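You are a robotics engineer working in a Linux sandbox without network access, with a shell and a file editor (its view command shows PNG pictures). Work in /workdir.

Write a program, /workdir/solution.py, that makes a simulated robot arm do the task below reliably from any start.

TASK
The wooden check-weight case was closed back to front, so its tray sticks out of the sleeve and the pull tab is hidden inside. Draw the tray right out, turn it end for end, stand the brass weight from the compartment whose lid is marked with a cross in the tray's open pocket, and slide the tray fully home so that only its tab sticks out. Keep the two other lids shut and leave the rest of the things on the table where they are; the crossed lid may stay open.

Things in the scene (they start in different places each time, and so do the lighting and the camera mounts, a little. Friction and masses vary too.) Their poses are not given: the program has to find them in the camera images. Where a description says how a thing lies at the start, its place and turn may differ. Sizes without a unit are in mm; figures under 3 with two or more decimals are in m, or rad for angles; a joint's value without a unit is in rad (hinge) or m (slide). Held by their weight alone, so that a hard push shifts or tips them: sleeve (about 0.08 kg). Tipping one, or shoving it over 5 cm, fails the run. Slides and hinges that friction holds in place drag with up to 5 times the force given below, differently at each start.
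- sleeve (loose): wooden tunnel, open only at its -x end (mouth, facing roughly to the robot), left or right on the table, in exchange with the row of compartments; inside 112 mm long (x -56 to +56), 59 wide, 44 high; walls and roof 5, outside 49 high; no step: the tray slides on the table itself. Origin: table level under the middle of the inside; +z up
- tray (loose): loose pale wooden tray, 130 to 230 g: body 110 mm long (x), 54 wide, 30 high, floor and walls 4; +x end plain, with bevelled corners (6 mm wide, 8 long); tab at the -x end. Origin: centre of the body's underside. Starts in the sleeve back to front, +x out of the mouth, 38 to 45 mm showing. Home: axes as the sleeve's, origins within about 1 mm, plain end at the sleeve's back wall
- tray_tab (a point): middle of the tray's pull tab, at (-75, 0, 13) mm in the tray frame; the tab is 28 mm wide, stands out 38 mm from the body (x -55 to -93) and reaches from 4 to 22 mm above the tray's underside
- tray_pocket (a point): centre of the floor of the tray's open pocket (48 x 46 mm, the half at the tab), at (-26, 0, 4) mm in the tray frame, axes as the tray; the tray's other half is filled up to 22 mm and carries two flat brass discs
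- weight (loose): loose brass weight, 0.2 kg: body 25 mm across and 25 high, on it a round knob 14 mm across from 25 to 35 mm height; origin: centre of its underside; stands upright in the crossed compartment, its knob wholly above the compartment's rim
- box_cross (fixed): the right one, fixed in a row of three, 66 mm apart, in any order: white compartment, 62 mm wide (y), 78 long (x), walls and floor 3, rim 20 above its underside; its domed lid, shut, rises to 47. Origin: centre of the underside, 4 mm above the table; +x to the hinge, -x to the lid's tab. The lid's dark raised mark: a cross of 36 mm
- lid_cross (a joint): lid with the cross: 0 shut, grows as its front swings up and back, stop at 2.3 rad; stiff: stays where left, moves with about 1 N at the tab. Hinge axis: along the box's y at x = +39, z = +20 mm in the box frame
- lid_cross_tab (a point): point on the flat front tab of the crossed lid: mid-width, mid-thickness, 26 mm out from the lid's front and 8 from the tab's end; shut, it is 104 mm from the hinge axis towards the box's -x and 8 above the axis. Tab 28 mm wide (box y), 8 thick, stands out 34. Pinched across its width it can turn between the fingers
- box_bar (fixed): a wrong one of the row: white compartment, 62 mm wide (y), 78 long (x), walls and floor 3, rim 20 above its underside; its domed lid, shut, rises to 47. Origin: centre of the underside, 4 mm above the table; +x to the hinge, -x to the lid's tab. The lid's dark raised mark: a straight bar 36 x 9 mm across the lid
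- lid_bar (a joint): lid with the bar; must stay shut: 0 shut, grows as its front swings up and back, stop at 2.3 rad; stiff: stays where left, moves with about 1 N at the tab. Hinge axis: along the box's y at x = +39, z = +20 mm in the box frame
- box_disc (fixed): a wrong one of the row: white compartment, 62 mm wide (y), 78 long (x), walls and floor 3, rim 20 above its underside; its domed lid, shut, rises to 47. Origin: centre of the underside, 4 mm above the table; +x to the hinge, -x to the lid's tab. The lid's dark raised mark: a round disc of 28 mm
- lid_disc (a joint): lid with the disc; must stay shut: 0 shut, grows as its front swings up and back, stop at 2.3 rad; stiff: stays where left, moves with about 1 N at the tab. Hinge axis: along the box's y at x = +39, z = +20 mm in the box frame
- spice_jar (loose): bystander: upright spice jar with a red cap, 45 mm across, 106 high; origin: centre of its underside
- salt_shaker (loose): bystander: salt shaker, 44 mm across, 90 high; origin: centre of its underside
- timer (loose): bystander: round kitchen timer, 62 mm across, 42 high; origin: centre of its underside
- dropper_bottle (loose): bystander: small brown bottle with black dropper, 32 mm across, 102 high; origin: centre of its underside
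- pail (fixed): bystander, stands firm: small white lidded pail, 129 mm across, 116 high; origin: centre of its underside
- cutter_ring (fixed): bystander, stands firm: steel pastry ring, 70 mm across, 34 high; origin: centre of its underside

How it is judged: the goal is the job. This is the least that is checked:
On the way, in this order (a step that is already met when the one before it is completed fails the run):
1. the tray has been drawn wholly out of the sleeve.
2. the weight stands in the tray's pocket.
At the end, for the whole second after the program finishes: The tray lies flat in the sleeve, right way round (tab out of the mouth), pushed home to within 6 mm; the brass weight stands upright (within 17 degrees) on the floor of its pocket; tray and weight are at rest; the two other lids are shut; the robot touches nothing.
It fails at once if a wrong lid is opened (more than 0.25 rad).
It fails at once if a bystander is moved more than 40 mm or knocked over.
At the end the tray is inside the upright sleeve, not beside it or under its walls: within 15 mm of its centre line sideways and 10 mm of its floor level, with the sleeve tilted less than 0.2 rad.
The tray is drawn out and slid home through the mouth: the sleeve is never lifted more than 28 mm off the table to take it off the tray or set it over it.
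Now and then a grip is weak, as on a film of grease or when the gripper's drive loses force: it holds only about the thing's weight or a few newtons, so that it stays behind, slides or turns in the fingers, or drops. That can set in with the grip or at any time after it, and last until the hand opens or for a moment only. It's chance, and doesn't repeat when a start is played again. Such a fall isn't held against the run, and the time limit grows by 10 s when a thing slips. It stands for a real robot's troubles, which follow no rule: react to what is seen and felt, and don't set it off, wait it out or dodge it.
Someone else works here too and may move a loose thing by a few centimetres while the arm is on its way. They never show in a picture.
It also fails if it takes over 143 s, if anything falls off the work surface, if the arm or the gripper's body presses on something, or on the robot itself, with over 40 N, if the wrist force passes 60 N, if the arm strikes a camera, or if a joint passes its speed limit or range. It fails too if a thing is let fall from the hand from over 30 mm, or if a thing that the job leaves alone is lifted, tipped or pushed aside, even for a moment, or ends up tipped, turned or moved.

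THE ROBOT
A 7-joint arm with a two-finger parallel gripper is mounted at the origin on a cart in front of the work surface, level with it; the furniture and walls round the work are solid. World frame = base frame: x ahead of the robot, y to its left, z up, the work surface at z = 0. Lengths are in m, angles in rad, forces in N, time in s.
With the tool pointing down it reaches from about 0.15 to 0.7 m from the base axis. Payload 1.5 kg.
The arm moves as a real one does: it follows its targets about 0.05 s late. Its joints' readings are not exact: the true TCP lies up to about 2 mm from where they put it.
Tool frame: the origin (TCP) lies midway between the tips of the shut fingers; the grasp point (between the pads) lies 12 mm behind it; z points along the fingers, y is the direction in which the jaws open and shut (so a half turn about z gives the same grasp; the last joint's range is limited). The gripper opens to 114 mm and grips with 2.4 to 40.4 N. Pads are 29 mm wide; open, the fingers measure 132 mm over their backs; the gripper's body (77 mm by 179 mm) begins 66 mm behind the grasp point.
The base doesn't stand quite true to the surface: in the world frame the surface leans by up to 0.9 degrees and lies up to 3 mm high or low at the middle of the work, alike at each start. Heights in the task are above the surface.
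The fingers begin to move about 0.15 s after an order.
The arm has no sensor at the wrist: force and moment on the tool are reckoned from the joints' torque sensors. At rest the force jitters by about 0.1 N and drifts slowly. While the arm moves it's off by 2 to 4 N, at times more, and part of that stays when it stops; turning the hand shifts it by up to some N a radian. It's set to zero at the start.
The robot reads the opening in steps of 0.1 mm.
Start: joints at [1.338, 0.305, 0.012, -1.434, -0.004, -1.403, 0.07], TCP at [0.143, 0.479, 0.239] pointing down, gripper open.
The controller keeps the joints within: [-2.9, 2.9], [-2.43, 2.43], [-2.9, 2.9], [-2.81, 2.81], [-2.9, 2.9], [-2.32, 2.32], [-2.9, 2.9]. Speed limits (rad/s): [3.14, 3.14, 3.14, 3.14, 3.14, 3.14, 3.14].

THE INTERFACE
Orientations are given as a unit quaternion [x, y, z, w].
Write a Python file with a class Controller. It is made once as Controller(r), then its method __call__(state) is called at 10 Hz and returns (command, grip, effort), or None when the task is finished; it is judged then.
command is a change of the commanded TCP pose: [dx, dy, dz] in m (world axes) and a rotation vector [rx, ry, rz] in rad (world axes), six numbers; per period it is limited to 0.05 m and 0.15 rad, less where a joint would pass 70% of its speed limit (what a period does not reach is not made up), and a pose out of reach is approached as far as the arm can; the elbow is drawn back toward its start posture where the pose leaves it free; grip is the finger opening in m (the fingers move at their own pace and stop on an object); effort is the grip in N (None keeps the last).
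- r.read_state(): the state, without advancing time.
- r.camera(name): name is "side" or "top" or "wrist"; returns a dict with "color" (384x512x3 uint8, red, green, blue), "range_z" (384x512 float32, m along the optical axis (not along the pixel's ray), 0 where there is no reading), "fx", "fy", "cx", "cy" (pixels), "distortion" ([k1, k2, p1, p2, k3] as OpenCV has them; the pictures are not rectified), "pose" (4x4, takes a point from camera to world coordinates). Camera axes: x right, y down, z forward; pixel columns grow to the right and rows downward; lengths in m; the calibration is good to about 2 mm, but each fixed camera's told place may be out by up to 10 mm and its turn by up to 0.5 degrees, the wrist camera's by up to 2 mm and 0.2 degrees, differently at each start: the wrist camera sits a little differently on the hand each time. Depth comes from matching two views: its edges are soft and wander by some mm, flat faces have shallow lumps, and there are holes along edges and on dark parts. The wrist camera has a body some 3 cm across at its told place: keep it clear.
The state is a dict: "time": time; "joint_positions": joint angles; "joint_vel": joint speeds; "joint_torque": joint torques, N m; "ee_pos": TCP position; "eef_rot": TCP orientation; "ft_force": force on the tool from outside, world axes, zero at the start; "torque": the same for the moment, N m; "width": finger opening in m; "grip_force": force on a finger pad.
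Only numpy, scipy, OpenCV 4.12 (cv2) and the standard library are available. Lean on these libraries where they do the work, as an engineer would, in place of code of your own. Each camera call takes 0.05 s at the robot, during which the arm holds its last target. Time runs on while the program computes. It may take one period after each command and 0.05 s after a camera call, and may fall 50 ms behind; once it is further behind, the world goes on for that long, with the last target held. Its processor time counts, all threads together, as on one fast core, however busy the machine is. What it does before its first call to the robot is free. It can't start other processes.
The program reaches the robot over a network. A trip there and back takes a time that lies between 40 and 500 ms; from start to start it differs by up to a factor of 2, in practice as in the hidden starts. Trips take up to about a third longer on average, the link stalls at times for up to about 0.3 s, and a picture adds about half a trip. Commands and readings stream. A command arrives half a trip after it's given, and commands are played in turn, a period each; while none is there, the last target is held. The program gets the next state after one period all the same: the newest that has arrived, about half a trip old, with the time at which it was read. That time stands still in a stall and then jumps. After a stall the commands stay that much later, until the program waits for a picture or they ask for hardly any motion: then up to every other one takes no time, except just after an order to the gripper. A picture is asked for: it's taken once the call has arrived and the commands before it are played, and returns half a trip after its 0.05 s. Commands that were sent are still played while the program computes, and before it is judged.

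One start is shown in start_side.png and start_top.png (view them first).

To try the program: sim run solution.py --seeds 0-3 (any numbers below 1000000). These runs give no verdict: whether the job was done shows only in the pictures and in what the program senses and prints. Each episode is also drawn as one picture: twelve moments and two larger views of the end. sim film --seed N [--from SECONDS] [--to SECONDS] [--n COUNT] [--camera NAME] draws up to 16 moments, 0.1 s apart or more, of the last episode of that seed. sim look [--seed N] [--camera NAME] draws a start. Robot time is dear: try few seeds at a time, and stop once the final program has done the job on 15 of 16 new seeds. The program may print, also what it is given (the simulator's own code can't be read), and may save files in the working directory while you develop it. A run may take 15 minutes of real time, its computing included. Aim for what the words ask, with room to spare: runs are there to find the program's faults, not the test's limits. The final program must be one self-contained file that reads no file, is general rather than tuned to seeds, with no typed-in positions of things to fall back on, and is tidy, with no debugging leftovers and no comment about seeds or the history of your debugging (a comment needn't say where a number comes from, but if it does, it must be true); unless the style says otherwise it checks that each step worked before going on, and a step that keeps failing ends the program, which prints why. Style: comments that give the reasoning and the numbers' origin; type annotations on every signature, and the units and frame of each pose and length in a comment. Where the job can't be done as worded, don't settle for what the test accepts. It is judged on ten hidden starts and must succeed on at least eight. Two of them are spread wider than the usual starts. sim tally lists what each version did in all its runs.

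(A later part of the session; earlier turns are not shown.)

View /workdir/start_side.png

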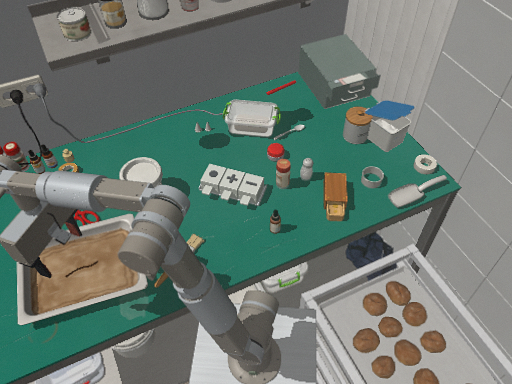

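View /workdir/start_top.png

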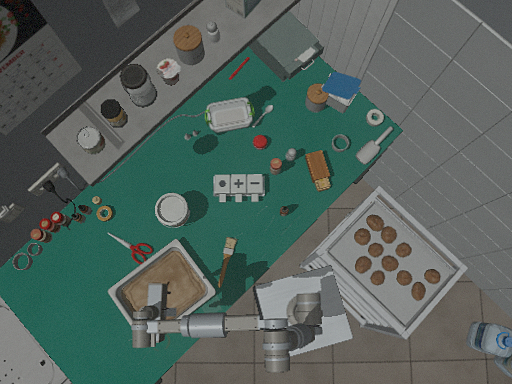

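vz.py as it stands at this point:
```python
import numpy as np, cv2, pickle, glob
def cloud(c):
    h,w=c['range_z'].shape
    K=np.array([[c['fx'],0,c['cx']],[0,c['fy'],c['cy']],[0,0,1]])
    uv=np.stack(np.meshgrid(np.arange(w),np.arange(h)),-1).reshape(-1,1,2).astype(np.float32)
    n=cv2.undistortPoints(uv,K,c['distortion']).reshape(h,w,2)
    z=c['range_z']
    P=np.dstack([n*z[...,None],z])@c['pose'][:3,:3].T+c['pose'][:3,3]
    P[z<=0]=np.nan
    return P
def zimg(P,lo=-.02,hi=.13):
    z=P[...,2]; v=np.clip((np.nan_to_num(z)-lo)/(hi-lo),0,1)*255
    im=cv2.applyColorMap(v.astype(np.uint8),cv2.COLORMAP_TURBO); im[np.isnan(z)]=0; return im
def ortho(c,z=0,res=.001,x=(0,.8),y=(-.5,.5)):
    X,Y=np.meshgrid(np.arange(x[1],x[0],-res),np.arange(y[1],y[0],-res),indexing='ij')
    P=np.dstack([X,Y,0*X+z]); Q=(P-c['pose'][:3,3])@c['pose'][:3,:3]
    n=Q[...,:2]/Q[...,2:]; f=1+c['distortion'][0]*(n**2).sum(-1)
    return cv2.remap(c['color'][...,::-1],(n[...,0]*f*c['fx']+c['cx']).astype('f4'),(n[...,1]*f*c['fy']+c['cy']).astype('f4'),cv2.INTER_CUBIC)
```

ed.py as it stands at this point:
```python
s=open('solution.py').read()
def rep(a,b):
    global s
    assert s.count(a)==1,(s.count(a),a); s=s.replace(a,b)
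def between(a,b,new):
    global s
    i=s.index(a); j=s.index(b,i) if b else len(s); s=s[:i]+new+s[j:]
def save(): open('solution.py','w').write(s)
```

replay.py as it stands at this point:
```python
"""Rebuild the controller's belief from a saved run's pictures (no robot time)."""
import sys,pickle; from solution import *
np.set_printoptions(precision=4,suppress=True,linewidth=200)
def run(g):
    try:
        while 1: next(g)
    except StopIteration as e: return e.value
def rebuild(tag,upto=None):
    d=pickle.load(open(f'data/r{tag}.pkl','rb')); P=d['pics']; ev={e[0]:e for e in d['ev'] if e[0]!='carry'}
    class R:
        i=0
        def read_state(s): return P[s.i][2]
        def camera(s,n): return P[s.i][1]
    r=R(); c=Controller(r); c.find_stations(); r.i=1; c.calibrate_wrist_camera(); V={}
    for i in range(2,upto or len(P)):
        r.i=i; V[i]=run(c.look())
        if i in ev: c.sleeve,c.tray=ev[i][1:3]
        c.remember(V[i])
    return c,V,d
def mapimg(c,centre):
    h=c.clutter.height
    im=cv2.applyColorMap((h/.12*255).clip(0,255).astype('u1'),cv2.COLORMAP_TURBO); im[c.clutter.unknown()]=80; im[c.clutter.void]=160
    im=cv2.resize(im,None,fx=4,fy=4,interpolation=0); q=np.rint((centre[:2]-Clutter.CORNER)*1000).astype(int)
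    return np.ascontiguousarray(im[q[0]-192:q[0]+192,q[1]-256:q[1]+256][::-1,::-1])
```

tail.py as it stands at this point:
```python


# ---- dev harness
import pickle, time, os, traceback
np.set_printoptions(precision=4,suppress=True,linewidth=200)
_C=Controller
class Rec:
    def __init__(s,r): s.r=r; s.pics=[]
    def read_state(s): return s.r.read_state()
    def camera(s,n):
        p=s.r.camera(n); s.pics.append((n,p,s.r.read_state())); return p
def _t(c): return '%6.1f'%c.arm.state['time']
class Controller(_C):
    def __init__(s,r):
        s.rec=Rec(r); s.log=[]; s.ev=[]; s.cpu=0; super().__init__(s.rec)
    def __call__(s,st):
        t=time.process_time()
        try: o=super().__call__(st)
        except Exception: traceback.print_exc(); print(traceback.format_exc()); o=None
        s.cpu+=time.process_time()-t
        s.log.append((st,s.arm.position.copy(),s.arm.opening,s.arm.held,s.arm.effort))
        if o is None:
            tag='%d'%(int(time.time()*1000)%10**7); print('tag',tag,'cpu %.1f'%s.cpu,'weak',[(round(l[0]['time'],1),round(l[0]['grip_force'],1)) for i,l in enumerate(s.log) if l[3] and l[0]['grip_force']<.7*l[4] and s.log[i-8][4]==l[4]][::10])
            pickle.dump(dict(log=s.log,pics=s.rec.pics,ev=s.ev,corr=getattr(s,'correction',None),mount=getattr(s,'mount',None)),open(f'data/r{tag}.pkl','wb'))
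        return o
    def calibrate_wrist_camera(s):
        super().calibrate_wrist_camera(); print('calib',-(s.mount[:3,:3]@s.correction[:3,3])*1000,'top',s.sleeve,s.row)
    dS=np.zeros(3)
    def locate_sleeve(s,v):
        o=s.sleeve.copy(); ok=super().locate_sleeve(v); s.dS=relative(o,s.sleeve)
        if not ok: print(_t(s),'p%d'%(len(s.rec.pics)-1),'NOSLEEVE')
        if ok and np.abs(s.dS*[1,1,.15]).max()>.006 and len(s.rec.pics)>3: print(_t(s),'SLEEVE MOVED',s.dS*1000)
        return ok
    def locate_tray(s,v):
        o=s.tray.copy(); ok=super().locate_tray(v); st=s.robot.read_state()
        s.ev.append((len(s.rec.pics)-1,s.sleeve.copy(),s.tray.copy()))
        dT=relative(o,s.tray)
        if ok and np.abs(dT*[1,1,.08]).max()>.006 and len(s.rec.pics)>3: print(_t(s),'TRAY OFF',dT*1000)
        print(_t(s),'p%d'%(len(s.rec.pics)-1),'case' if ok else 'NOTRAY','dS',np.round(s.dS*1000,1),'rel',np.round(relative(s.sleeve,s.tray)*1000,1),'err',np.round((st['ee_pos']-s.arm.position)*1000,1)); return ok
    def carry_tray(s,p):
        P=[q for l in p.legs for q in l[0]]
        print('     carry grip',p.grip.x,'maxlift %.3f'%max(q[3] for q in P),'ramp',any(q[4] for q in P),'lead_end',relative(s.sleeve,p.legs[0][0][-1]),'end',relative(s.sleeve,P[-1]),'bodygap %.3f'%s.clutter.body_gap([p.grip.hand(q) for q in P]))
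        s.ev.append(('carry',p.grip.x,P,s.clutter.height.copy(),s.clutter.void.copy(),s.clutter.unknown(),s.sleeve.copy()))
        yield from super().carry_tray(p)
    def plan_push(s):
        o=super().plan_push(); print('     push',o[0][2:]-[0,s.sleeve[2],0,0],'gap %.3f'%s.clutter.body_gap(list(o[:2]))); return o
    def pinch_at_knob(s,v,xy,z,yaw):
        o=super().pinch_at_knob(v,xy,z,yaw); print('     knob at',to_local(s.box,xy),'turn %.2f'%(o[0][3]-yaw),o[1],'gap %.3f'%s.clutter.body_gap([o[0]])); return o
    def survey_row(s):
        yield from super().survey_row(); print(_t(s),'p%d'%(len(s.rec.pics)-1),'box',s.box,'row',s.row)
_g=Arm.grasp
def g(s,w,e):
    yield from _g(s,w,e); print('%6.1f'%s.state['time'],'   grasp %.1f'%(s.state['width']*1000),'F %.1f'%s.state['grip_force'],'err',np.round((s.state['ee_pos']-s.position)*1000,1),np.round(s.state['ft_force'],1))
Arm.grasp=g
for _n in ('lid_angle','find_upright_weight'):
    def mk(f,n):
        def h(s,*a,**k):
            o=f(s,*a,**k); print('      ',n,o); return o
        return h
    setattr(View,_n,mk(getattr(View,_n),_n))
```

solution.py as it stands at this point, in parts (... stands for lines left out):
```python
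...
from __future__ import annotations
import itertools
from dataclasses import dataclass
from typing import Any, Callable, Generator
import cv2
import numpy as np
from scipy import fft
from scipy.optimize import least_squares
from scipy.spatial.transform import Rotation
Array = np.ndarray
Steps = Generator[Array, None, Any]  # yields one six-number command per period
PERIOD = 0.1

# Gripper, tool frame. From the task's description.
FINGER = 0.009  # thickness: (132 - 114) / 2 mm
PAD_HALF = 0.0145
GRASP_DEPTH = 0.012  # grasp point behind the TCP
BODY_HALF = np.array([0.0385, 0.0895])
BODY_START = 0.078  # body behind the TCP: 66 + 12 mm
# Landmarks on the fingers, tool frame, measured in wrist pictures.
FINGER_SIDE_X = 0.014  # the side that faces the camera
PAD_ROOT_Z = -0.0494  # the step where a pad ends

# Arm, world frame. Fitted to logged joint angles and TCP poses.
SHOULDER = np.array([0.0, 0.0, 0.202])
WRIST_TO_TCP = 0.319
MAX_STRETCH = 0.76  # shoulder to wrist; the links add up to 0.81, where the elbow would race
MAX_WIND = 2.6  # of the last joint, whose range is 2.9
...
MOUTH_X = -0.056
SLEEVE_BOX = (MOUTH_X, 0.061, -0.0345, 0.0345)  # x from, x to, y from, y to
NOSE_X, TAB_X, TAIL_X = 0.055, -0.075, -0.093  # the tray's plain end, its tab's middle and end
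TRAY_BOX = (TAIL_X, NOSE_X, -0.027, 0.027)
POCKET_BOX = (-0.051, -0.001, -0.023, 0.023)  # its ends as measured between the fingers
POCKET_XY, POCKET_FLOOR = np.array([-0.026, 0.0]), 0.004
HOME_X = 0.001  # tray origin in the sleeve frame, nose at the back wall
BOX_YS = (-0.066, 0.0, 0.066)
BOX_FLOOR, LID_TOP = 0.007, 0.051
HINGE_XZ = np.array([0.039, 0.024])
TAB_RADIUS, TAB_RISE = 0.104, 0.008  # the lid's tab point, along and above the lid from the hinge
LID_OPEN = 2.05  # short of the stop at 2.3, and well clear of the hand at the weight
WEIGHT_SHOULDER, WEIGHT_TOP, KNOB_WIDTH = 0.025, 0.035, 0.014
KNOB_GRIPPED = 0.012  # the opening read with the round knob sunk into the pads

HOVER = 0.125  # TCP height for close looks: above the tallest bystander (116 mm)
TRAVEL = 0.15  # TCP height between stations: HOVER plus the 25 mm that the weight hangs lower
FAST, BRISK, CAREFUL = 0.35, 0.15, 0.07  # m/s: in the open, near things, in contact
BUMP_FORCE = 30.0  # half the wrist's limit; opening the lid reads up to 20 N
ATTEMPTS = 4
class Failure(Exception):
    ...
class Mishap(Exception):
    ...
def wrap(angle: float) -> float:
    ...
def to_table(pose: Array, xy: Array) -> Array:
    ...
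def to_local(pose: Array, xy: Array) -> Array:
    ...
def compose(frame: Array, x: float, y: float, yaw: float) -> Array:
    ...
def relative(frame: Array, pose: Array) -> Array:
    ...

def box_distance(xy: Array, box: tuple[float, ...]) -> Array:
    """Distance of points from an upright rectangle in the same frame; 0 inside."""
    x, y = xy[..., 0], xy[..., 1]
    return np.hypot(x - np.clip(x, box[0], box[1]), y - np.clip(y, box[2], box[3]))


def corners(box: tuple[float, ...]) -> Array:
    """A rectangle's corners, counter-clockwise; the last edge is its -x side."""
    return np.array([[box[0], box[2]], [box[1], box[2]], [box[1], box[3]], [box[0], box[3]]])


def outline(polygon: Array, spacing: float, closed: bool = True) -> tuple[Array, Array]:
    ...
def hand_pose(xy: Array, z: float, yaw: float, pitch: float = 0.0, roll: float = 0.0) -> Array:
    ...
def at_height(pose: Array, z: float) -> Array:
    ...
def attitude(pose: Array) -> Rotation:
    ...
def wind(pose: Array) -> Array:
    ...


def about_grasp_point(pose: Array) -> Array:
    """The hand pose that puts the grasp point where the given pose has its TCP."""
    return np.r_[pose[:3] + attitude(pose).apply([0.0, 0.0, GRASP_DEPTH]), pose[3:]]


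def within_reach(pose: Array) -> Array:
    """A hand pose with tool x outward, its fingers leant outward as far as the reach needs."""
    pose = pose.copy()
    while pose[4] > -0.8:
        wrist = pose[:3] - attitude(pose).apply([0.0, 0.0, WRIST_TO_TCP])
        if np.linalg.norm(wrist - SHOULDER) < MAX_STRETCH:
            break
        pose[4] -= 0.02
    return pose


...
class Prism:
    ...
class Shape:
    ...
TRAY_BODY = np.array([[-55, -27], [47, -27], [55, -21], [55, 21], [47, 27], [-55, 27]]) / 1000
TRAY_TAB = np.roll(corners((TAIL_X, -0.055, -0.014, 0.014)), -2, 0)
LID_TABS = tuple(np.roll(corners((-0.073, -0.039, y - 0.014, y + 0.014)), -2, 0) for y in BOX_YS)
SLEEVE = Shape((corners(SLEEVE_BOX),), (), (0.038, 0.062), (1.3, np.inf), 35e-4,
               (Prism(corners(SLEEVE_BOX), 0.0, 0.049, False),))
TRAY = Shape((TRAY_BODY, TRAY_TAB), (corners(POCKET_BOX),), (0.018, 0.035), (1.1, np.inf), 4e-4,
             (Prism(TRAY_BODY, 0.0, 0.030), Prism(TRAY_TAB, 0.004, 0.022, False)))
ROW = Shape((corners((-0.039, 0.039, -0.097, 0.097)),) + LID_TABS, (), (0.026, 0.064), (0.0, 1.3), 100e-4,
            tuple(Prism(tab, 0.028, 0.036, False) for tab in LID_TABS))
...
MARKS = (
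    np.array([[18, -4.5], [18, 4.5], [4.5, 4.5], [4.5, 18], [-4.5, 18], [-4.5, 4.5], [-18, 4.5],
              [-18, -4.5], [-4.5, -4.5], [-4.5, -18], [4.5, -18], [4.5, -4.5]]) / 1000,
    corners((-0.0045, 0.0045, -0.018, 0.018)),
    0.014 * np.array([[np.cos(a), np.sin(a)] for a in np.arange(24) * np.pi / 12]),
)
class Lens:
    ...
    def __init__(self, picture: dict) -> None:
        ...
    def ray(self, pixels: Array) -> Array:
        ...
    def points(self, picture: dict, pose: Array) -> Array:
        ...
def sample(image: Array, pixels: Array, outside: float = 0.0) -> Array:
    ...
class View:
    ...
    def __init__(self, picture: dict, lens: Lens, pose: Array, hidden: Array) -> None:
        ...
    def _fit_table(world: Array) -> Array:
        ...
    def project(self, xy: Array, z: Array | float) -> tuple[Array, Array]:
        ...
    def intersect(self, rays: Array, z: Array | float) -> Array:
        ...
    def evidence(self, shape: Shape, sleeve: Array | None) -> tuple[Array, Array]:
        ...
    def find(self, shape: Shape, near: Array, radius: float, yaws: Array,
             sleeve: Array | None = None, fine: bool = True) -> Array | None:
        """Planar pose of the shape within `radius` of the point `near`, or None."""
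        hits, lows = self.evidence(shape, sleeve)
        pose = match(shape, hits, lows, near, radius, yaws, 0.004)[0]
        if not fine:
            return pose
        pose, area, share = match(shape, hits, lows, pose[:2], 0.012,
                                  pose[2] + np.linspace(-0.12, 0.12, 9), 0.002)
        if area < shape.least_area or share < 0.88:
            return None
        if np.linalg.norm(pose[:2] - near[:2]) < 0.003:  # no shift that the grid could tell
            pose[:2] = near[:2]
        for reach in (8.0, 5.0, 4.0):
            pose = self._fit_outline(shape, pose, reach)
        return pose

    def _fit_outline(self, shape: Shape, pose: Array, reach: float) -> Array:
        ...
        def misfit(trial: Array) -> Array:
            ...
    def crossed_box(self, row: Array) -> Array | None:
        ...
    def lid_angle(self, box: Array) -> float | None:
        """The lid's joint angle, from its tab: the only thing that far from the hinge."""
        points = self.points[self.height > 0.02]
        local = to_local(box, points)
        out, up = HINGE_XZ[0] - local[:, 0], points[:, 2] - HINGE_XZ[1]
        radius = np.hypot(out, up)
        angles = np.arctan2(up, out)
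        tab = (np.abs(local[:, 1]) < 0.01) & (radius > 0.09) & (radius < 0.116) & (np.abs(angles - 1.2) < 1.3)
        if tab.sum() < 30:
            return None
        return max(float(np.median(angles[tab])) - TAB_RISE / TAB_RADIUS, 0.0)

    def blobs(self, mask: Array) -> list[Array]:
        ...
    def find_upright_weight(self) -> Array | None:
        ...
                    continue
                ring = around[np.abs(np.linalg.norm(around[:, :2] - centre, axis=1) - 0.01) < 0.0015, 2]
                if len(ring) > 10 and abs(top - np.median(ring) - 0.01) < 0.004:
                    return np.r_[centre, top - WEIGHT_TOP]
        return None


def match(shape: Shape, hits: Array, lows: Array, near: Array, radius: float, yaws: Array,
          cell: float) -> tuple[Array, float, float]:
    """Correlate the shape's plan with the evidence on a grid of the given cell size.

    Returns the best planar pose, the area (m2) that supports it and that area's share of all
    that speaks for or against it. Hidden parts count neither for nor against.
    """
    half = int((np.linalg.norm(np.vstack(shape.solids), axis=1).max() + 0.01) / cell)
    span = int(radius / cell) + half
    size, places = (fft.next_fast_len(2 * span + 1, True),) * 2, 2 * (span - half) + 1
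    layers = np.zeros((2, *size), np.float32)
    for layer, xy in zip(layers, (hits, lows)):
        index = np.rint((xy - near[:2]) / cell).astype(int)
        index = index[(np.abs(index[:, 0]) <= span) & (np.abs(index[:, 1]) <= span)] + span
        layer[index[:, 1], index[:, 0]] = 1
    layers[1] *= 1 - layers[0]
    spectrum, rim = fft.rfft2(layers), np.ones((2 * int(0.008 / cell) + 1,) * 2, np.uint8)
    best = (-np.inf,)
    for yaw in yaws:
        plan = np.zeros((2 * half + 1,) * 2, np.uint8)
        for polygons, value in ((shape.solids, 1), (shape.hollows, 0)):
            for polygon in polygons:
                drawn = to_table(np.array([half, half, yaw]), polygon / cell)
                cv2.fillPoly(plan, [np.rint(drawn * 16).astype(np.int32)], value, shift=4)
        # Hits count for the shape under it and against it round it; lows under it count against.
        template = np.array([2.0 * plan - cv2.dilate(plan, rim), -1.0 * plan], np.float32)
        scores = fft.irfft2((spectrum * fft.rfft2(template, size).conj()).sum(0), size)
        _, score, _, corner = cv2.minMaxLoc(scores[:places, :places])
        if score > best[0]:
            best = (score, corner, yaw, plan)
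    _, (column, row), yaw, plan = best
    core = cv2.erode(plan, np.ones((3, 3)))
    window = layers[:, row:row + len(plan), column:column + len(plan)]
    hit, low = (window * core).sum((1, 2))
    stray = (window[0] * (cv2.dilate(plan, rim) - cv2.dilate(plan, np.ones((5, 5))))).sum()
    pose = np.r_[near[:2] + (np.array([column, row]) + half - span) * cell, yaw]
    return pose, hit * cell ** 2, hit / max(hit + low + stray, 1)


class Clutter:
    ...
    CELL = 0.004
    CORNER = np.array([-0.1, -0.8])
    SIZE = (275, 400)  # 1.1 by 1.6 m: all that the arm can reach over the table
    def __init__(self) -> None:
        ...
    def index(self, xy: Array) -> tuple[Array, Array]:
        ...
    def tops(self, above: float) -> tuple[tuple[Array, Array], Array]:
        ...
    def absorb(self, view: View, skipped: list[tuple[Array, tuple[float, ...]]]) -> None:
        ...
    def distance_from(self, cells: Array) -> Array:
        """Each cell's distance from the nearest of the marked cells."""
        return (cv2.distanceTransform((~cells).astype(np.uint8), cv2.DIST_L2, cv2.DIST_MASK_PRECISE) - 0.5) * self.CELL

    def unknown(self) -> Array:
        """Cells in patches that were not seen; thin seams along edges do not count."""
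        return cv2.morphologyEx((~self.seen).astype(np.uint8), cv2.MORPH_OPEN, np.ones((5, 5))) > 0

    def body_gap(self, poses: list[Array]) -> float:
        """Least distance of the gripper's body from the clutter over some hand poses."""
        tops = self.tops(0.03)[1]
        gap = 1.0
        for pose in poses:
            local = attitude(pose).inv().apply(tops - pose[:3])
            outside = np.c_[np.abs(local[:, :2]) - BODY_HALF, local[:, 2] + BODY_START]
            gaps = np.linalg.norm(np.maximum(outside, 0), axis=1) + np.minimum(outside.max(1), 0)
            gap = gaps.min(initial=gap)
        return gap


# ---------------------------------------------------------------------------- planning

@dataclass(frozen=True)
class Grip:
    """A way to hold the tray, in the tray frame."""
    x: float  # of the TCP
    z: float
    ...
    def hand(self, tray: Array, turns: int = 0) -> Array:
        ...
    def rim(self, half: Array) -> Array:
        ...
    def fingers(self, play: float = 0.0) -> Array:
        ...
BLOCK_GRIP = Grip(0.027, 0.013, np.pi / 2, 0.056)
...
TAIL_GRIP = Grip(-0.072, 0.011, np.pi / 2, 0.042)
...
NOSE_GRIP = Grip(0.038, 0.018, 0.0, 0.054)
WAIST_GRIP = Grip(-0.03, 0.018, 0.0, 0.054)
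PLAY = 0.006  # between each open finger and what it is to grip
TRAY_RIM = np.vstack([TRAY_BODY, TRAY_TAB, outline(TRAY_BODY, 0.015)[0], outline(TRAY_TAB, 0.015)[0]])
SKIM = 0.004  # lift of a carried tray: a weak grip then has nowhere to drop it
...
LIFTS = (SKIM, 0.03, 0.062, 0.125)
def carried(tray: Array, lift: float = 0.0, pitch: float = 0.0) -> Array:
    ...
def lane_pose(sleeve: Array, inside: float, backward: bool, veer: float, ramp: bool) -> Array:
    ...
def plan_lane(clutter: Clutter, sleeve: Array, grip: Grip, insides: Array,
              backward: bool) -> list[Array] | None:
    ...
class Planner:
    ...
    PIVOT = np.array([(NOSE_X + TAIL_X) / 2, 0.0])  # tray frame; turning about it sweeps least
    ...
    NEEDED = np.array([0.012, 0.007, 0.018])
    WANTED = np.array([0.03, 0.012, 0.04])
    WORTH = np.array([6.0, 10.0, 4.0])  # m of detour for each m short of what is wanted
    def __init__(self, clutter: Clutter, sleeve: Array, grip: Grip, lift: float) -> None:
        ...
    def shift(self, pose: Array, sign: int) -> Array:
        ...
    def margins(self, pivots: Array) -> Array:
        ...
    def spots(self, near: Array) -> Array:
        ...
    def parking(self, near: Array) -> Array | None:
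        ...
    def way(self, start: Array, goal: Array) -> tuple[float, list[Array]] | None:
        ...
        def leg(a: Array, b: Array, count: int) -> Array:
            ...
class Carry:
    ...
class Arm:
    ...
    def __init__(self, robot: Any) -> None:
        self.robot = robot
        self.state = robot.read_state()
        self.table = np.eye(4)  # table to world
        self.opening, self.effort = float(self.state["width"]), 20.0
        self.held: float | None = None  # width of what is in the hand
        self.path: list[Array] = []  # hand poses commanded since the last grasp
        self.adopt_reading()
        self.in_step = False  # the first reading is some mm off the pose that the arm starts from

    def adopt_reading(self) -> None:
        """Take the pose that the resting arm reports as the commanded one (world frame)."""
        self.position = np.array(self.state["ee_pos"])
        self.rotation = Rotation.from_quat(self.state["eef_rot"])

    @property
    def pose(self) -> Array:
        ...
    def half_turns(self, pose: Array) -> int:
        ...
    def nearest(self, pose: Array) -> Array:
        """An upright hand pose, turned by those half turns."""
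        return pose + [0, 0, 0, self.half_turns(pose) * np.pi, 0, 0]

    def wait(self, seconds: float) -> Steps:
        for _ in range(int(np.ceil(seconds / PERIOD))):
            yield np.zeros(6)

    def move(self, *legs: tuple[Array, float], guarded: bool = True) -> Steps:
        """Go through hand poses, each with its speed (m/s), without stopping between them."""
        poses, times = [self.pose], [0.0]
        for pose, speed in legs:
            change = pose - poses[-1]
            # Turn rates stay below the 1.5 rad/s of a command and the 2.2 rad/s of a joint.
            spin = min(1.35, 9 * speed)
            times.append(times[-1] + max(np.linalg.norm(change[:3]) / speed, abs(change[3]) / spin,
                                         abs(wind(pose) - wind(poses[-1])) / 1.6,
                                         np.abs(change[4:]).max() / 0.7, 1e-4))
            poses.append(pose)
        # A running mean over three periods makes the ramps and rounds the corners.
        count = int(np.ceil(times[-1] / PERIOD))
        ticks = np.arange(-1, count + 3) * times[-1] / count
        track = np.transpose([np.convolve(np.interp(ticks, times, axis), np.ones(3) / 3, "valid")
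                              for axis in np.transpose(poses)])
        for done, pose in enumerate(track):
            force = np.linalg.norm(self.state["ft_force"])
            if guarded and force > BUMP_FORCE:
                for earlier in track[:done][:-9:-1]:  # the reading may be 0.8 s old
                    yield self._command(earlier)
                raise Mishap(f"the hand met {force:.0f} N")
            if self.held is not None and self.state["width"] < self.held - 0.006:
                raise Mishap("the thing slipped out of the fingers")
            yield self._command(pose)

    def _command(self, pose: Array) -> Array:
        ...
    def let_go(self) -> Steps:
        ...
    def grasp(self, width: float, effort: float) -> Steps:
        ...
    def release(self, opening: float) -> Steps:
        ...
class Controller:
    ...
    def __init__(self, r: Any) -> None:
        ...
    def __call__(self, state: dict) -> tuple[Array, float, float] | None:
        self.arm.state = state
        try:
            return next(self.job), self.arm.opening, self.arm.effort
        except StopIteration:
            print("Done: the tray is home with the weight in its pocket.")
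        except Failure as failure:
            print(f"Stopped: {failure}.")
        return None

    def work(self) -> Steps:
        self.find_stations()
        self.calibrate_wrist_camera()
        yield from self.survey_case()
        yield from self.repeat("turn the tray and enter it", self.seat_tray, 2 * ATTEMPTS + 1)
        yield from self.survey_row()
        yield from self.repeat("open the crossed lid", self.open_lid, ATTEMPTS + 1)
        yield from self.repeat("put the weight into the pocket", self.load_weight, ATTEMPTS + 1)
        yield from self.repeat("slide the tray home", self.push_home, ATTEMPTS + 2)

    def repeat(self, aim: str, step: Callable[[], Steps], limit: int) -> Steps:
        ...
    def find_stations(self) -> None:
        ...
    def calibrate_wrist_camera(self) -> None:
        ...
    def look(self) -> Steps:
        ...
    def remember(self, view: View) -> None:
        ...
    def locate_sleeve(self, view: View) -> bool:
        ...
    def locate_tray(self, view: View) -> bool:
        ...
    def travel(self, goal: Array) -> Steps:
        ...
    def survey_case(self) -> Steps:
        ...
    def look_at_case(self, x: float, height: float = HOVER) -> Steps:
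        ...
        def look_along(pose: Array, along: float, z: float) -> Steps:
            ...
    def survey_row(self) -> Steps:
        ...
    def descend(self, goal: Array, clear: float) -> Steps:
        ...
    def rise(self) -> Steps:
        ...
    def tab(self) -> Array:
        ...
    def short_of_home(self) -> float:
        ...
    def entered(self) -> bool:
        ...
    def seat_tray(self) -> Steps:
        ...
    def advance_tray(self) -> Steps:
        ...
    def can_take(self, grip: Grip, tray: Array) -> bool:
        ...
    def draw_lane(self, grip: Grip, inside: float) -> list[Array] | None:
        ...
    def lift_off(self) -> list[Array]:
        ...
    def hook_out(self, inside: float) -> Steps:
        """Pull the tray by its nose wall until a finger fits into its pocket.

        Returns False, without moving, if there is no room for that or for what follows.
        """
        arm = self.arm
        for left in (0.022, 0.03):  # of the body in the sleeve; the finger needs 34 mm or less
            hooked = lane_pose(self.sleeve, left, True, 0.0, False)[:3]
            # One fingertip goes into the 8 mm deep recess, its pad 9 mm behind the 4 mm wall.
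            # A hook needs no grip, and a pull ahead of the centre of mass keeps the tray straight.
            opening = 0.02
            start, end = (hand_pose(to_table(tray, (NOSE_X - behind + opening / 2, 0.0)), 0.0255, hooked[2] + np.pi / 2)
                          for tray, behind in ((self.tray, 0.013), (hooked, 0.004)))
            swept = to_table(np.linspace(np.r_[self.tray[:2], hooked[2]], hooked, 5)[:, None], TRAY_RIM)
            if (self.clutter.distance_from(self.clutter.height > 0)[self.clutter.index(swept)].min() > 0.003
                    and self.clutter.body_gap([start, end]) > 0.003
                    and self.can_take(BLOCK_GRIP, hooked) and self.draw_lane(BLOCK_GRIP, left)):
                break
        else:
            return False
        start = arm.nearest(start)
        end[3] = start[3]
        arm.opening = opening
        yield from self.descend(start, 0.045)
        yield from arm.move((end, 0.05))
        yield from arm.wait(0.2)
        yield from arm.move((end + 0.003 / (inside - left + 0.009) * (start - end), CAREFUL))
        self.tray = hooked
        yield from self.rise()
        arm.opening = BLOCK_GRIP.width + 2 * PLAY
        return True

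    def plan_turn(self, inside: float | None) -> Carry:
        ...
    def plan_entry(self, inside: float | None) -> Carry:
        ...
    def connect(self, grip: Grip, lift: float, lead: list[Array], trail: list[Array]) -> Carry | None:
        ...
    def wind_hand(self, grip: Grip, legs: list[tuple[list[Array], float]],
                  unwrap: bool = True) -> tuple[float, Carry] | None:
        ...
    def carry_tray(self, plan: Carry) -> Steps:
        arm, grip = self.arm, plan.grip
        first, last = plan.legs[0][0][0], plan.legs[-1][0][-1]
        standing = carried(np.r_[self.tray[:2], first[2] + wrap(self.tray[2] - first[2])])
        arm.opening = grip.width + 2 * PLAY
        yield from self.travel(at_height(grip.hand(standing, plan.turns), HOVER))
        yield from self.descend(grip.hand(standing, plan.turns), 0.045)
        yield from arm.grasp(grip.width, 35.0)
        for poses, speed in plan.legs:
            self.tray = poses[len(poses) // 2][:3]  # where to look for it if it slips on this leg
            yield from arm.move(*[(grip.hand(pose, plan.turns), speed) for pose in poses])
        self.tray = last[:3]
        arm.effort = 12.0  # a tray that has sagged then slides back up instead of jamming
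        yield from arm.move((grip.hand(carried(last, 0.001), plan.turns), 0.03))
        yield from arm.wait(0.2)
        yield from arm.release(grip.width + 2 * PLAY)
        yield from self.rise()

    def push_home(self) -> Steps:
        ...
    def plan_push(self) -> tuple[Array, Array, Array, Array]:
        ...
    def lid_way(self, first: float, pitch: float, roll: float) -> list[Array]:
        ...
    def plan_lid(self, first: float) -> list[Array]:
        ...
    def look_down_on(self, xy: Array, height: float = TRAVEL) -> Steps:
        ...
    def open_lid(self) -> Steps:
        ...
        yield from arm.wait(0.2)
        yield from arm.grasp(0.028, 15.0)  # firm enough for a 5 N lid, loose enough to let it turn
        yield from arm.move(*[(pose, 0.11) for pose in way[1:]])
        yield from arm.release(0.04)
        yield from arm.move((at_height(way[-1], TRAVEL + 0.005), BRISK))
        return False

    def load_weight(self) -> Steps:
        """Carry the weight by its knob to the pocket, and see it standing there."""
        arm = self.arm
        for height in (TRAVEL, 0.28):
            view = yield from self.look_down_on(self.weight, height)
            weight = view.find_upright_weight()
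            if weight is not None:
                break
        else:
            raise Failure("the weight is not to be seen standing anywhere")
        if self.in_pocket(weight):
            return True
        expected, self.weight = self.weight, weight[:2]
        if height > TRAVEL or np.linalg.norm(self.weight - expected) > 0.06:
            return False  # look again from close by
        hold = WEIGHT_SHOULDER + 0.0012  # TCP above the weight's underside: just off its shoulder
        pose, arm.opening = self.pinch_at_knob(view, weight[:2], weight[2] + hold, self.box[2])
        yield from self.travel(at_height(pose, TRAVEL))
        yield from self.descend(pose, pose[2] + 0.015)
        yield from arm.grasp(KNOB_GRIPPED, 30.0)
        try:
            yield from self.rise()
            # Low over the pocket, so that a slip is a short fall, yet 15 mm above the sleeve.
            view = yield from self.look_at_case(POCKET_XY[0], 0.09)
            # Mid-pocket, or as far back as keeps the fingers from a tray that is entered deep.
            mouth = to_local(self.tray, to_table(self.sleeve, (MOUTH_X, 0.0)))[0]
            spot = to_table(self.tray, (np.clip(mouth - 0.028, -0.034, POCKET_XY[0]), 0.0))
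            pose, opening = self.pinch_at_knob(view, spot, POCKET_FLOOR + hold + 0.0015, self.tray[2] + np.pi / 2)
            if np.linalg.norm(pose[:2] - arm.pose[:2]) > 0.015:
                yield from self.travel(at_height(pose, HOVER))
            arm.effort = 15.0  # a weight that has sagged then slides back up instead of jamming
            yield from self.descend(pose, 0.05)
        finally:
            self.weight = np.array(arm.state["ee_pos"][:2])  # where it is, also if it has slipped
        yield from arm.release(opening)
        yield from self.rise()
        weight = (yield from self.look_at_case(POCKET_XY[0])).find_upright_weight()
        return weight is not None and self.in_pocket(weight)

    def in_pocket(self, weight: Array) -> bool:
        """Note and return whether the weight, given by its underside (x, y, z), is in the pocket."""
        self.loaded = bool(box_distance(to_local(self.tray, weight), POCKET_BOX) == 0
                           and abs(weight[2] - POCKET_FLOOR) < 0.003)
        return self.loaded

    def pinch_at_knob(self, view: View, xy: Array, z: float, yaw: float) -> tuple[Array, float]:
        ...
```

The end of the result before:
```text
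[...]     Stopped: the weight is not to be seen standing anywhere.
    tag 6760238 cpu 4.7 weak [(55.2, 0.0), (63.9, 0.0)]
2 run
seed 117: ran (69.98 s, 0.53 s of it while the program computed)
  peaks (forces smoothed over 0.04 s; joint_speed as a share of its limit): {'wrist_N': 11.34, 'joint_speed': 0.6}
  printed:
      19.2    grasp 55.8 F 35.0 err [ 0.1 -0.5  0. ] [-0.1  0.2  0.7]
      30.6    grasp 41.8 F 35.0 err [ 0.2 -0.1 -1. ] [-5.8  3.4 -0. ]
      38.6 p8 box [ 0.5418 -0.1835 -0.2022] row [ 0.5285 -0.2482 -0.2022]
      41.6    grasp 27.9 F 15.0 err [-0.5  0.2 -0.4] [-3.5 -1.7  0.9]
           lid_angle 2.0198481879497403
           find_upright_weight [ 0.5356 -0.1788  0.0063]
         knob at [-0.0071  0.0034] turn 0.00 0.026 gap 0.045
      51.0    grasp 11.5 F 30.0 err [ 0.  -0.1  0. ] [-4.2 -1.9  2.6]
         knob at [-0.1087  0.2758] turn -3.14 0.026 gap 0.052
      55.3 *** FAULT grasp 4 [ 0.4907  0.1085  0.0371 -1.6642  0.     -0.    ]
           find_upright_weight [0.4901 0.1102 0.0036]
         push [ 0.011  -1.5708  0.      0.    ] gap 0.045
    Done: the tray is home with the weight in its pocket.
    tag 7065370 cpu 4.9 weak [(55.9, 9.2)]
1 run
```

```bash
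cd /workdir; python3 - <<'E'
from vz import *
a=pickle.load(open('data/r6710779.pkl','rb'))['pics']; b=pickle.load(open('data/r6760238.pkl','rb'))['pics']
cv2.imwrite('m.png',np.vstack([np.hstack([p[1]['color'][...,::-1] for p in (a[-2],b[-2],b[-1])]),np.hstack([zimg(cloud(p[1]),0,.06) for p in (a[-2],b[-2],b[-1])])]))
E
sim film --seed 115 --from 62.9 --to 65.5 --n 12 --camera top
```

View /workdir/m.png

```text
picture: /workdir/pics/part_1_115.png
```

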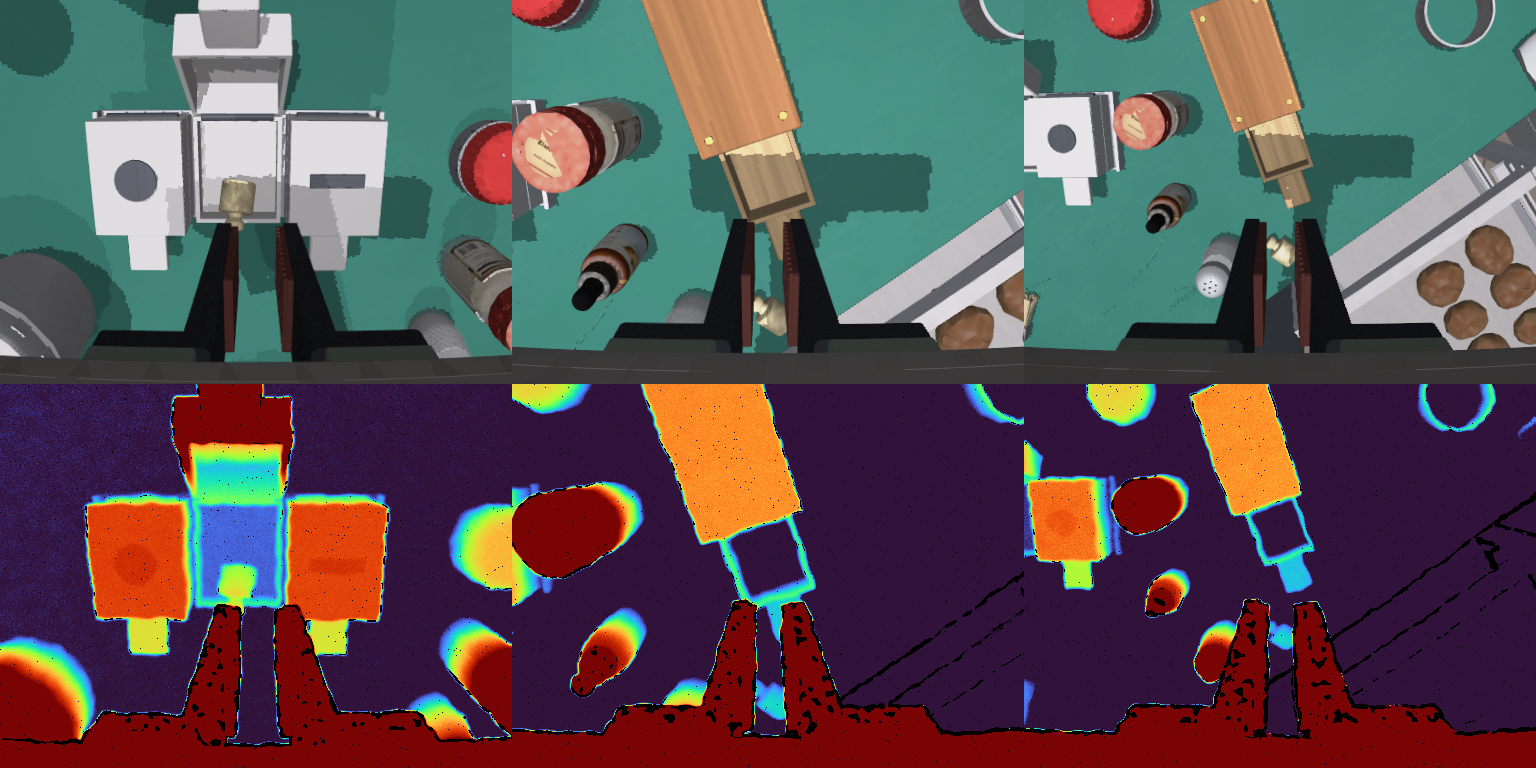

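```bash
cd /workdir; python3 - <<'E'
from ed import *
rep("# Landmarks on the fingers","CAMERA, CAMERA_RADIUS = np.array([0.074, 0.0, -0.164]), 0.02  # its told place; body some 30 mm across\n# Landmarks on the fingers")
rep("WEIGHT_SHOULDER, WEIGHT_TOP, KNOB_WIDTH = 0.025, 0.035, 0.014","WEIGHT_WIDTH, WEIGHT_SHOULDER, WEIGHT_TOP, KNOB_WIDTH = 0.025, 0.025, 0.035, 0.014")
rep('''def within_reach(''','''def wrist(pose: Array) -> Array:
    """The wrist's centre at a hand pose, measured from the shoulder."""
    return pose[:3] - attitude(pose).apply([0.0, 0.0, WRIST_TO_TCP]) - SHOULDER


def within_reach(''')
between("    while pose[4] > -0.8:","        pose[4] -= 0.02","    while pose[4] > -0.8 and np.linalg.norm(wrist(pose)) > MAX_STRETCH:\n")
rep('''def match(shape''','''    def find_fallen_weight(self, excluded: Array) -> Array | None:
        """[x, y, z, heading, elevation] of a toppled weight's body and of its knob's direction.

        `excluded` marks the pixels that show the case, whose wood is much like brass in colour.
        """
        for blob in self.blobs(self.brass & (self.warmth > 1.15) & self.firm & ~excluded
                               & (self.height > 0.011) & (self.height < 0.08)):
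            if len(blob) < 120 or not 0.024 < np.ptp(blob[:, :2], axis=0).max() < 0.05:
                continue
            blob = blob[::len(blob) // 250 + 1]
            middle = np.r_[blob[:, :2].mean(0), np.percentile(blob[:, 2], 95) - WEIGHT_WIDTH / 2]
            fit = min((least_squares(lambda pose: weight_surface(pose, blob)[0], np.r_[middle, heading, 0.0],
                                     loss="soft_l1", f_scale=0.001, x_scale=[1, 1, 1, 50, 50], max_nfev=20)
                       for heading in np.arange(6) * np.pi / 3), key=lambda result: result.cost)
            gaps, along = weight_surface(fit.x, blob)
            on = np.abs(gaps) < 0.002
            if on.mean() > 0.8 and np.ptp(along[on]) > 0.028 and abs(fit.x[4]) < 1.1:
                return fit.x
        return None


def weight_surface(pose: Array, points: Array) -> tuple[Array, Array]:
    """Signed distances of points (n, 3) from a toppled weight, and how far up its axis they are."""
    heading, elevation = pose[3:]
    axis = np.array([np.cos(heading) * np.cos(elevation), np.sin(heading) * np.cos(elevation), np.sin(elevation)])
    offsets = points - pose[:3]
    along, radial = offsets @ axis + WEIGHT_SHOULDER / 2, np.linalg.norm(np.cross(offsets, axis), axis=1)
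    parts = [signed_distance(np.c_[radial - width / 2, np.abs(along - top / 2) - top / 2])
             for width, top in ((WEIGHT_WIDTH, WEIGHT_SHOULDER), (KNOB_WIDTH, WEIGHT_TOP))]
    return np.minimum(*parts), along


def match(shape''')
s_=None
import ed
ed.s=ed.s.replace('''        return None


    def find_fallen_weight''','''        return None

    def find_fallen_weight''')
rep('''def corners(box''','''def signed_distance(beyond: Array) -> Array:
    """Distance from a solid, negative inside, given how far (n, k) points lie beyond its faces."""
    return np.linalg.norm(np.maximum(beyond, 0), axis=1) + np.minimum(beyond.max(1), 0)


def corners(box''')
between("    def body_gap(","# ---------------------------------------------------------------------------- planning",'''    def body_gap(self, poses: list[Array], extra: Array | None = None) -> float:
        """Least distance of gripper body and camera from the clutter, and any extra points (n, 3)."""
        tops = self.tops(0.03)[1] if extra is None else np.vstack([self.tops(0.03)[1], extra])
        gap = 1.0
        for pose in poses:
            local = attitude(pose).inv().apply(tops - pose[:3])
            gap = signed_distance(np.c_[np.abs(local[:, :2]) - BODY_HALF, local[:, 2] + BODY_START]).min(initial=gap)
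            gap = (np.linalg.norm(local - CAMERA, axis=1) - CAMERA_RADIUS).min(initial=gap)
        return gap


''')
rep('''        self.path: list[Array] = []''','''        self.last_felt = np.zeros(2)  # world (x, y) of the TCP when the fingers last felt a load
        self.path: list[Array] = []''')
rep('''    def adopt_reading(''','''    def update(self, state: dict) -> None:
        self.state = state
        if self.held is not None and state["grip_force"] > 1.0 and state["width"] > self.held - 0.006:
            self.last_felt = np.array(state["ee_pos"][:2])

    def adopt_reading(''')
rep("        self.arm.state = state\n        try:","        self.arm.update(state)\n        try:")
between("    def load_weight(","        hold = WEIGHT_SHOULDER",'''    def load_weight(self) -> Steps:
        """Find the weight and do what brings it nearer to standing in the pocket."""
        arm = self.arm
        # Close by first, then wider and to either side of what the fingers hide.
        for back, height in ((0.0, TRAVEL), (0.04, 0.26), (0.15, 0.26), (-0.08, 0.26)):
            view = yield from self.look_down_on(self.weight * (1 - back / np.linalg.norm(self.weight)), height)
            upright = view.find_upright_weight()
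            found = view.find_fallen_weight(self.case_pixels(view)) if upright is None else upright
            if found is not None:
                break
            arm.opening = 0.114
        else:
            raise Failure("the weight is nowhere to be seen from where it could be taken up")
        if upright is not None and self.in_pocket(upright):
            return True
        expected, self.weight = self.weight, found[:2]
        if height > TRAVEL or np.linalg.norm(self.weight - expected) > 0.06:
            return False  # look again from close by
        try:
            if upright is None:
                yield from self.stand_weight(view, found)
                return False
            return (yield from self.carry_weight(view, upright))
        except Mishap:
            if arm.held is not None and arm.state["width"] < arm.held - 0.006:
                self.weight = arm.last_felt
            raise

    def case_pixels(self, view: View) -> Array:
        """The pixels of a picture that show sleeve or tray."""
        return (((box_distance(to_local(self.sleeve, view.points), SLEEVE_BOX) < 0.004) & (view.height < 0.054))
                | ((box_distance(to_local(self.tray, view.points), TRAY_BOX) < 0.004) & (view.height < 0.033)))

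    def carry_weight(self, view: View, weight: Array) -> Steps:
        """Take the upright weight (x, y, z of its underside) by its knob to the pocket.

        Returns whether it is then seen standing there.
        """
        arm = self.arm
''')
between("        try:\n            yield from self.rise()","    def in_pocket(",'''        # Try the grip 5 mm up, from where a weight that slides out still lands on its foot.
        yield from arm.move((at_height(pose, pose[2] + 0.005), 0.02))
        yield from arm.catch_up()
        yield from self.rise()
        # Low over the pocket, so that a slip is a short fall, yet 15 mm above the sleeve.
        view = yield from self.look_at_case(POCKET_XY[0], 0.09)
        # Mid-pocket, or as far back as keeps the fingers from the roof over a tray that is in deep.
        mouth = to_local(self.tray, to_table(self.sleeve, (MOUTH_X, 0.0)))[0]
        spot = to_table(self.tray, (np.clip(mouth - 0.028, -0.034, POCKET_XY[0]), 0.0))
        pose, opening = self.pinch_at_knob(view, spot, POCKET_FLOOR + hold + 0.0015, self.tray[2] + np.pi / 2)
        if np.linalg.norm(pose[:2] - arm.pose[:2]) > 0.015:
            yield from self.travel(at_height(pose, HOVER))
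        arm.effort = 15.0  # a weight that has sagged then slides back up instead of jamming
        yield from self.descend(pose, 0.05)
        self.weight = spot
        yield from arm.release(opening)
        yield from self.rise()
        seen = (yield from self.look_at_case(POCKET_XY[0])).find_upright_weight()
        return seen is not None and self.in_pocket(seen)

''')
rep('''    def move(self, *legs''','''    def catch_up(self) -> Steps:
        """Hold still until the readings show the arm where it has been sent."""
        for _ in range(12):
            if np.linalg.norm(self.state["ee_pos"] - self.position) < 0.001:
                return
            yield np.zeros(6)

    def move(self, *legs''')
rep("self.load_weight, ATTEMPTS + 1)","self.load_weight, 2 * ATTEMPTS)")
ed.s+='''
    def stand_weight(self, view: View, fallen: Array) -> Steps:
        """Pinch a toppled weight's body with the hand leaning over its knob, and lean back.

        Where the hand cannot lean far enough the weight is only laid in the open for the next go.
        """
        arm = self.arm
        take, put, opening = self.plan_standing(view, fallen)
        arm.opening = opening
        yield from self.travel(at_height(take, TRAVEL))
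        yield from self.descend(take, take[2] + 0.025)
        yield from arm.grasp(WEIGHT_WIDTH - 0.001, 30.0)  # round, so it sinks into the pads a little
        yield from self.rise()
        yield from self.travel(at_height(put, TRAVEL))
        arm.effort = 12.0
        yield from self.descend(put, 0.03)
        self.weight = put[:2]
        yield from arm.release(0.045)
        yield from self.rise()

    def plan_standing(self, view: View, fallen: Array) -> tuple[Array, Array, float]:
        """Hand poses to take up and put down a toppled weight, and the opening to take it with."""
        radius, (heading, elevation) = WEIGHT_WIDTH / 2, fallen[3:]
        case = np.vstack([np.c_[xy, np.full(len(xy), top)] for xy, top in
                          ((to_table(self.sleeve, outline(corners(SLEEVE_BOX), 0.005)[0]), 0.049),
                           (to_table(self.tray, outline(corners(TRAY_BOX), 0.005)[0]), 0.03))])
        near = view.points[view.firm & (view.height > 0.004)]
        near = near[np.linalg.norm(near - fallen[:3], axis=1) < 0.07]
        near = near[weight_surface(fallen, near)[0] > 0.005]
        taken = (self.clutter.height > 0) | self.clutter.void | self.clutter.unknown()
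        taken[self.clutter.index(case)] = True
        spots = np.mgrid[-0.24:0.25:0.03, -0.24:0.25:0.03].reshape(2, -1).T + fallen[:2]
        spots = spots[self.clutter.distance_from(taken)[self.clutter.index(spots)] > 0.055]
        spots = sorted(spots, key=lambda spot: np.linalg.norm(spot - fallen[:2]))

        def hand(centre: Array, towards: float, lean: float, flip: int, depth: float) -> Array:
            """Hand pose with the TCP `depth` past the body's centre, leaning over the knob."""
            bearing = np.arctan2(centre[1], centre[0])
            pose = hand_pose(centre, centre[2], bearing + wrap(towards + np.pi * (flip < 0) - bearing), flip * lean)
            return np.r_[pose[:3] + attitude(pose).apply([0.0, 0.0, depth]), pose[3:]]

        def possible(pose: Array) -> bool:
            # A leaning hand near the base would line up with the forearm, where the wrist locks.
            return (abs(wind(pose)) < 2.0 and np.linalg.norm(wrist(at_height(pose, TRAVEL))) < MAX_STRETCH
                    and np.linalg.norm(wrist(pose)[:2]) > 0.3 + 0.12 * min(abs(pose[4]) / 0.5, 1)
                    and self.clutter.body_gap([pose], case) > 0.008)

        for lean, opening, flip in itertools.product((0.72, 0.4, 0.0), (0.037, 0.031), (1, -1)):
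            depth = 0.006 * (1 - lean / 0.72)  # keeps the fingertips' corners 3 mm or more up
            take = hand(fallen[:3], heading, lean, flip, depth)
            local = attitude(take).inv().apply(near - take[:3])
            fingers = np.c_[np.abs(local[:, 0]) - PAD_HALF,
                            np.abs(np.abs(local[:, 1]) - (opening + FINGER) / 2) - FINGER / 2, local[:, 2]]
            if not possible(take) or (signed_distance(fingers) < 0.001).sum() > 5:
                continue
            # The weight rights itself from 0.7 rad off upright; 0.4 leaves room for error.
            rise = min(elevation + lean + 0.85, np.pi / 2 - 0.1)
            rise = rise if rise > np.pi / 2 - 0.4 else 0.0
            for spot, towards in itertools.product(spots, heading + np.pi / 4 * np.array([0, 1, -1, 2, -2, 3, -3, 4])):
                centre = np.r_[spot, radius * (np.sin(rise) + np.cos(rise)) + 0.002]
                put = hand(centre, towards, lean + elevation - rise, flip, depth)
                if possible(put) and (rise or possible(hand(centre, towards, 0.72, flip, 0.0))):
                    return take, put, opening
        raise Failure("the weight has fallen over where the fingers cannot take it")
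'''
save()
t=open('tail.py').read()
t=t.replace("('lid_angle','find_upright_weight')","('lid_angle','find_upright_weight','find_fallen_weight')").replace("    def plan_push(s):","    def plan_standing(s,*a):\n        o=super().plan_standing(*a); print(_t(s),'stand',o); return o\n    def plan_push(s):")
open('tail.py','w').write(t)
E
python3 - <<'E'
from replay import *
import time
for tag,box in (('6710779',[0.6374,0.1956,0.1291]),('6760238',[0.5422,0.1366,-0.1365])):
    c,V,d=rebuild(tag); c.box=np.array(box)
    for i in sorted(V):
        t=time.time(); f=V[i].find_fallen_weight(c.case_pixels(V[i])); print(tag,i,f,round(time.time()-t,2))
        if f is not None and V[i].find_upright_weight() is None:
            try: t=time.time(); print(c.plan_standing(V[i],f),time.time()-t)
            except Failure as e: print(e)
E
```

```text
6710779 2 None 0.49
6710779 3 None 0.59
6710779 4 None 0.05
6710779 5 None 0.05
6710779 6 None 0.05
6710779 7 None 0.04
6710779 8 None 0.05
6710779 9 None 0.06
6710779 10 None 0.05
6710779 11 [0.6176 0.1934 0.0213 3.0952 0.4147] 0.47
the weight has fallen over where the fingers cannot take it
6710779 12 [0.6172 0.1925 0.0214 3.1604 0.4263] 0.4
the weight has fallen over where the fingers cannot take it
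6760238 2 None 0.05
6760238 3 None 0.52
6760238 4 None 0.05
6760238 5 None 0.57
6760238 6 None 0.58
6760238 7 None 0.05
6760238 8 None 0.89
6760238 9 None 0.96
6760238 10 None 0.96
6760238 11 None 0.92
6760238 12 [ 0.3695 -0.1245  0.012   0.7714  0.0243] 0.59
the weight has fallen over where the fingers cannot take it
6760238 13 None 0.99
6760238 14 [0.3341 0.2028 0.002  2.7513 0.1723] 1.31
(array([ 0.3341,  0.2028, -0.004 , -0.3903, -0.    ,  0.    ]), array([ 0.3945,  0.1418,  0.0086, -1.1757, -0.1723,  0.    ]), 0.037) 0.03372931480407715
```

```bash
cd /workdir; python3 - <<'E'
from ed import *
rep("and abs(fit.x[4]) < 1.1:","and abs(fit.x[4]) < 1.1 and fit.x[2] > 0.01:")
rep("flip: int, depth: float) -> Array:","flip: int, depth: float, roll: float = 0.0) -> Array:")
rep("- bearing), flip * lean)","- bearing), flip * lean, roll)")
rep("for lean, opening, flip in itertools.product((0.72, 0.4, 0.0), (0.037, 0.031), (1, -1)):","tilts = ((0.72, 0.0), (0.4, 0.0), (0.0, 0.0), (0.0, 0.25), (0.0, -0.25))  # lean and roll\n        for (lean, roll), opening, flip in itertools.product(tilts, (0.037, 0.031), (1, -1)):")
rep("            take = hand(fallen[:3], heading, lean, flip, depth)","            take = hand(fallen[:3], heading, lean, flip, depth - 0.012 * abs(roll), roll)")
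save()
s=open('solution.py').read().replace("            if not possible(take) or","            print(lean,roll,opening,flip,round(float(wind(take)),2),np.linalg.norm(wrist(take)[:2]).round(3),round(self.clutter.body_gap([take],case),3),(signed_distance(fingers)<.001).sum(),len(spots))\n            if not possible(take) or")
open('dbg_solution.py','w').write(s)
E
python3 - <<'E'
import sys,dbg_solution; sys.modules['solution']=dbg_solution
from replay import *
for tag,i in (('6710779',11),('6760238',12)):
    c,V,d=rebuild(tag); f=V[i].find_fallen_weight(c.case_pixels(V[i])); print(f)
    try: print(c.plan_standing(V[i],f))
    except Failure as e: print(e)
E
```

```text
[0.6176 0.1934 0.0213 3.0952 0.4147]
0.72 0.0 0.037 1 -2.79 0.455 0.001 232 14
0.72 0.0 0.037 -1 0.35 0.455 0.001 232 14
0.72 0.0 0.031 1 -2.79 0.455 0.001 142 14
0.72 0.0 0.031 -1 0.35 0.455 0.001 142 14
0.4 0.0 0.037 1 -2.79 0.533 0.018 190 14
0.4 0.0 0.037 -1 0.35 0.533 0.018 190 14
0.4 0.0 0.031 1 -2.79 0.533 0.018 84 14
0.4 0.0 0.031 -1 0.35 0.533 0.018 84 14
0.0 0.0 0.037 1 -2.79 0.647 0.038 194 14
0.0 0.0 0.037 -1 0.35 0.647 0.038 194 14
0.0 0.0 0.031 1 -2.79 0.647 0.038 73 14
0.0 0.0 0.031 -1 0.35 0.647 0.038 73 14
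0.0 0.25 0.037 1 -2.79 0.678 0.02 339 14
0.0 0.25 0.037 -1 0.35 0.625 0.021 242 14
0.0 0.25 0.031 1 -2.79 0.678 0.02 69 14
0.0 0.25 0.031 -1 0.35 0.625 0.021 89 14
0.0 -0.25 0.037 1 -2.79 0.625 0.021 242 14
0.0 -0.25 0.037 -1 0.35 0.678 0.02 339 14
0.0 -0.25 0.031 1 -2.79 0.625 0.021 89 14
0.0 -0.25 0.031 -1 0.35 0.678 0.02 69 14
the weight has fallen over where the fingers cannot take it
[ 0.3695 -0.1245  0.012   0.7714  0.0243]
0.72 0.0 0.037 1 -1.1 0.521 -0.026 188 21
0.72 0.0 0.037 -1 2.05 0.521 -0.026 188 21
0.72 0.0 0.031 1 -1.1 0.521 -0.026 54 21
0.72 0.0 0.031 -1 2.05 0.521 -0.026 54 21
0.4 0.0 0.037 1 -1.1 0.459 -0.019 0 21
0.4 0.0 0.037 -1 2.04 0.459 -0.019 0 21
0.4 0.0 0.031 1 -1.1 0.459 -0.019 0 21
0.4 0.0 0.031 -1 2.04 0.459 -0.019 0 21
0.0 0.0 0.037 1 -1.1 0.39 0.003 0 21
0.0 0.0 0.037 -1 2.05 0.39 0.003 0 21
0.0 0.0 0.031 1 -1.1 0.39 0.003 0 21
0.0 0.0 0.031 -1 2.05 0.39 0.003 0 21
0.0 0.25 0.037 1 -1.1 0.461 0.012 0 21
(array([ 0.369 , -0.124 ,  0.0091,  0.7714,  0.    ,  0.25  ]), array([ 0.4895, -0.2444,  0.0085, -1.5848,  0.0243,  0.    ]), 0.037)
```

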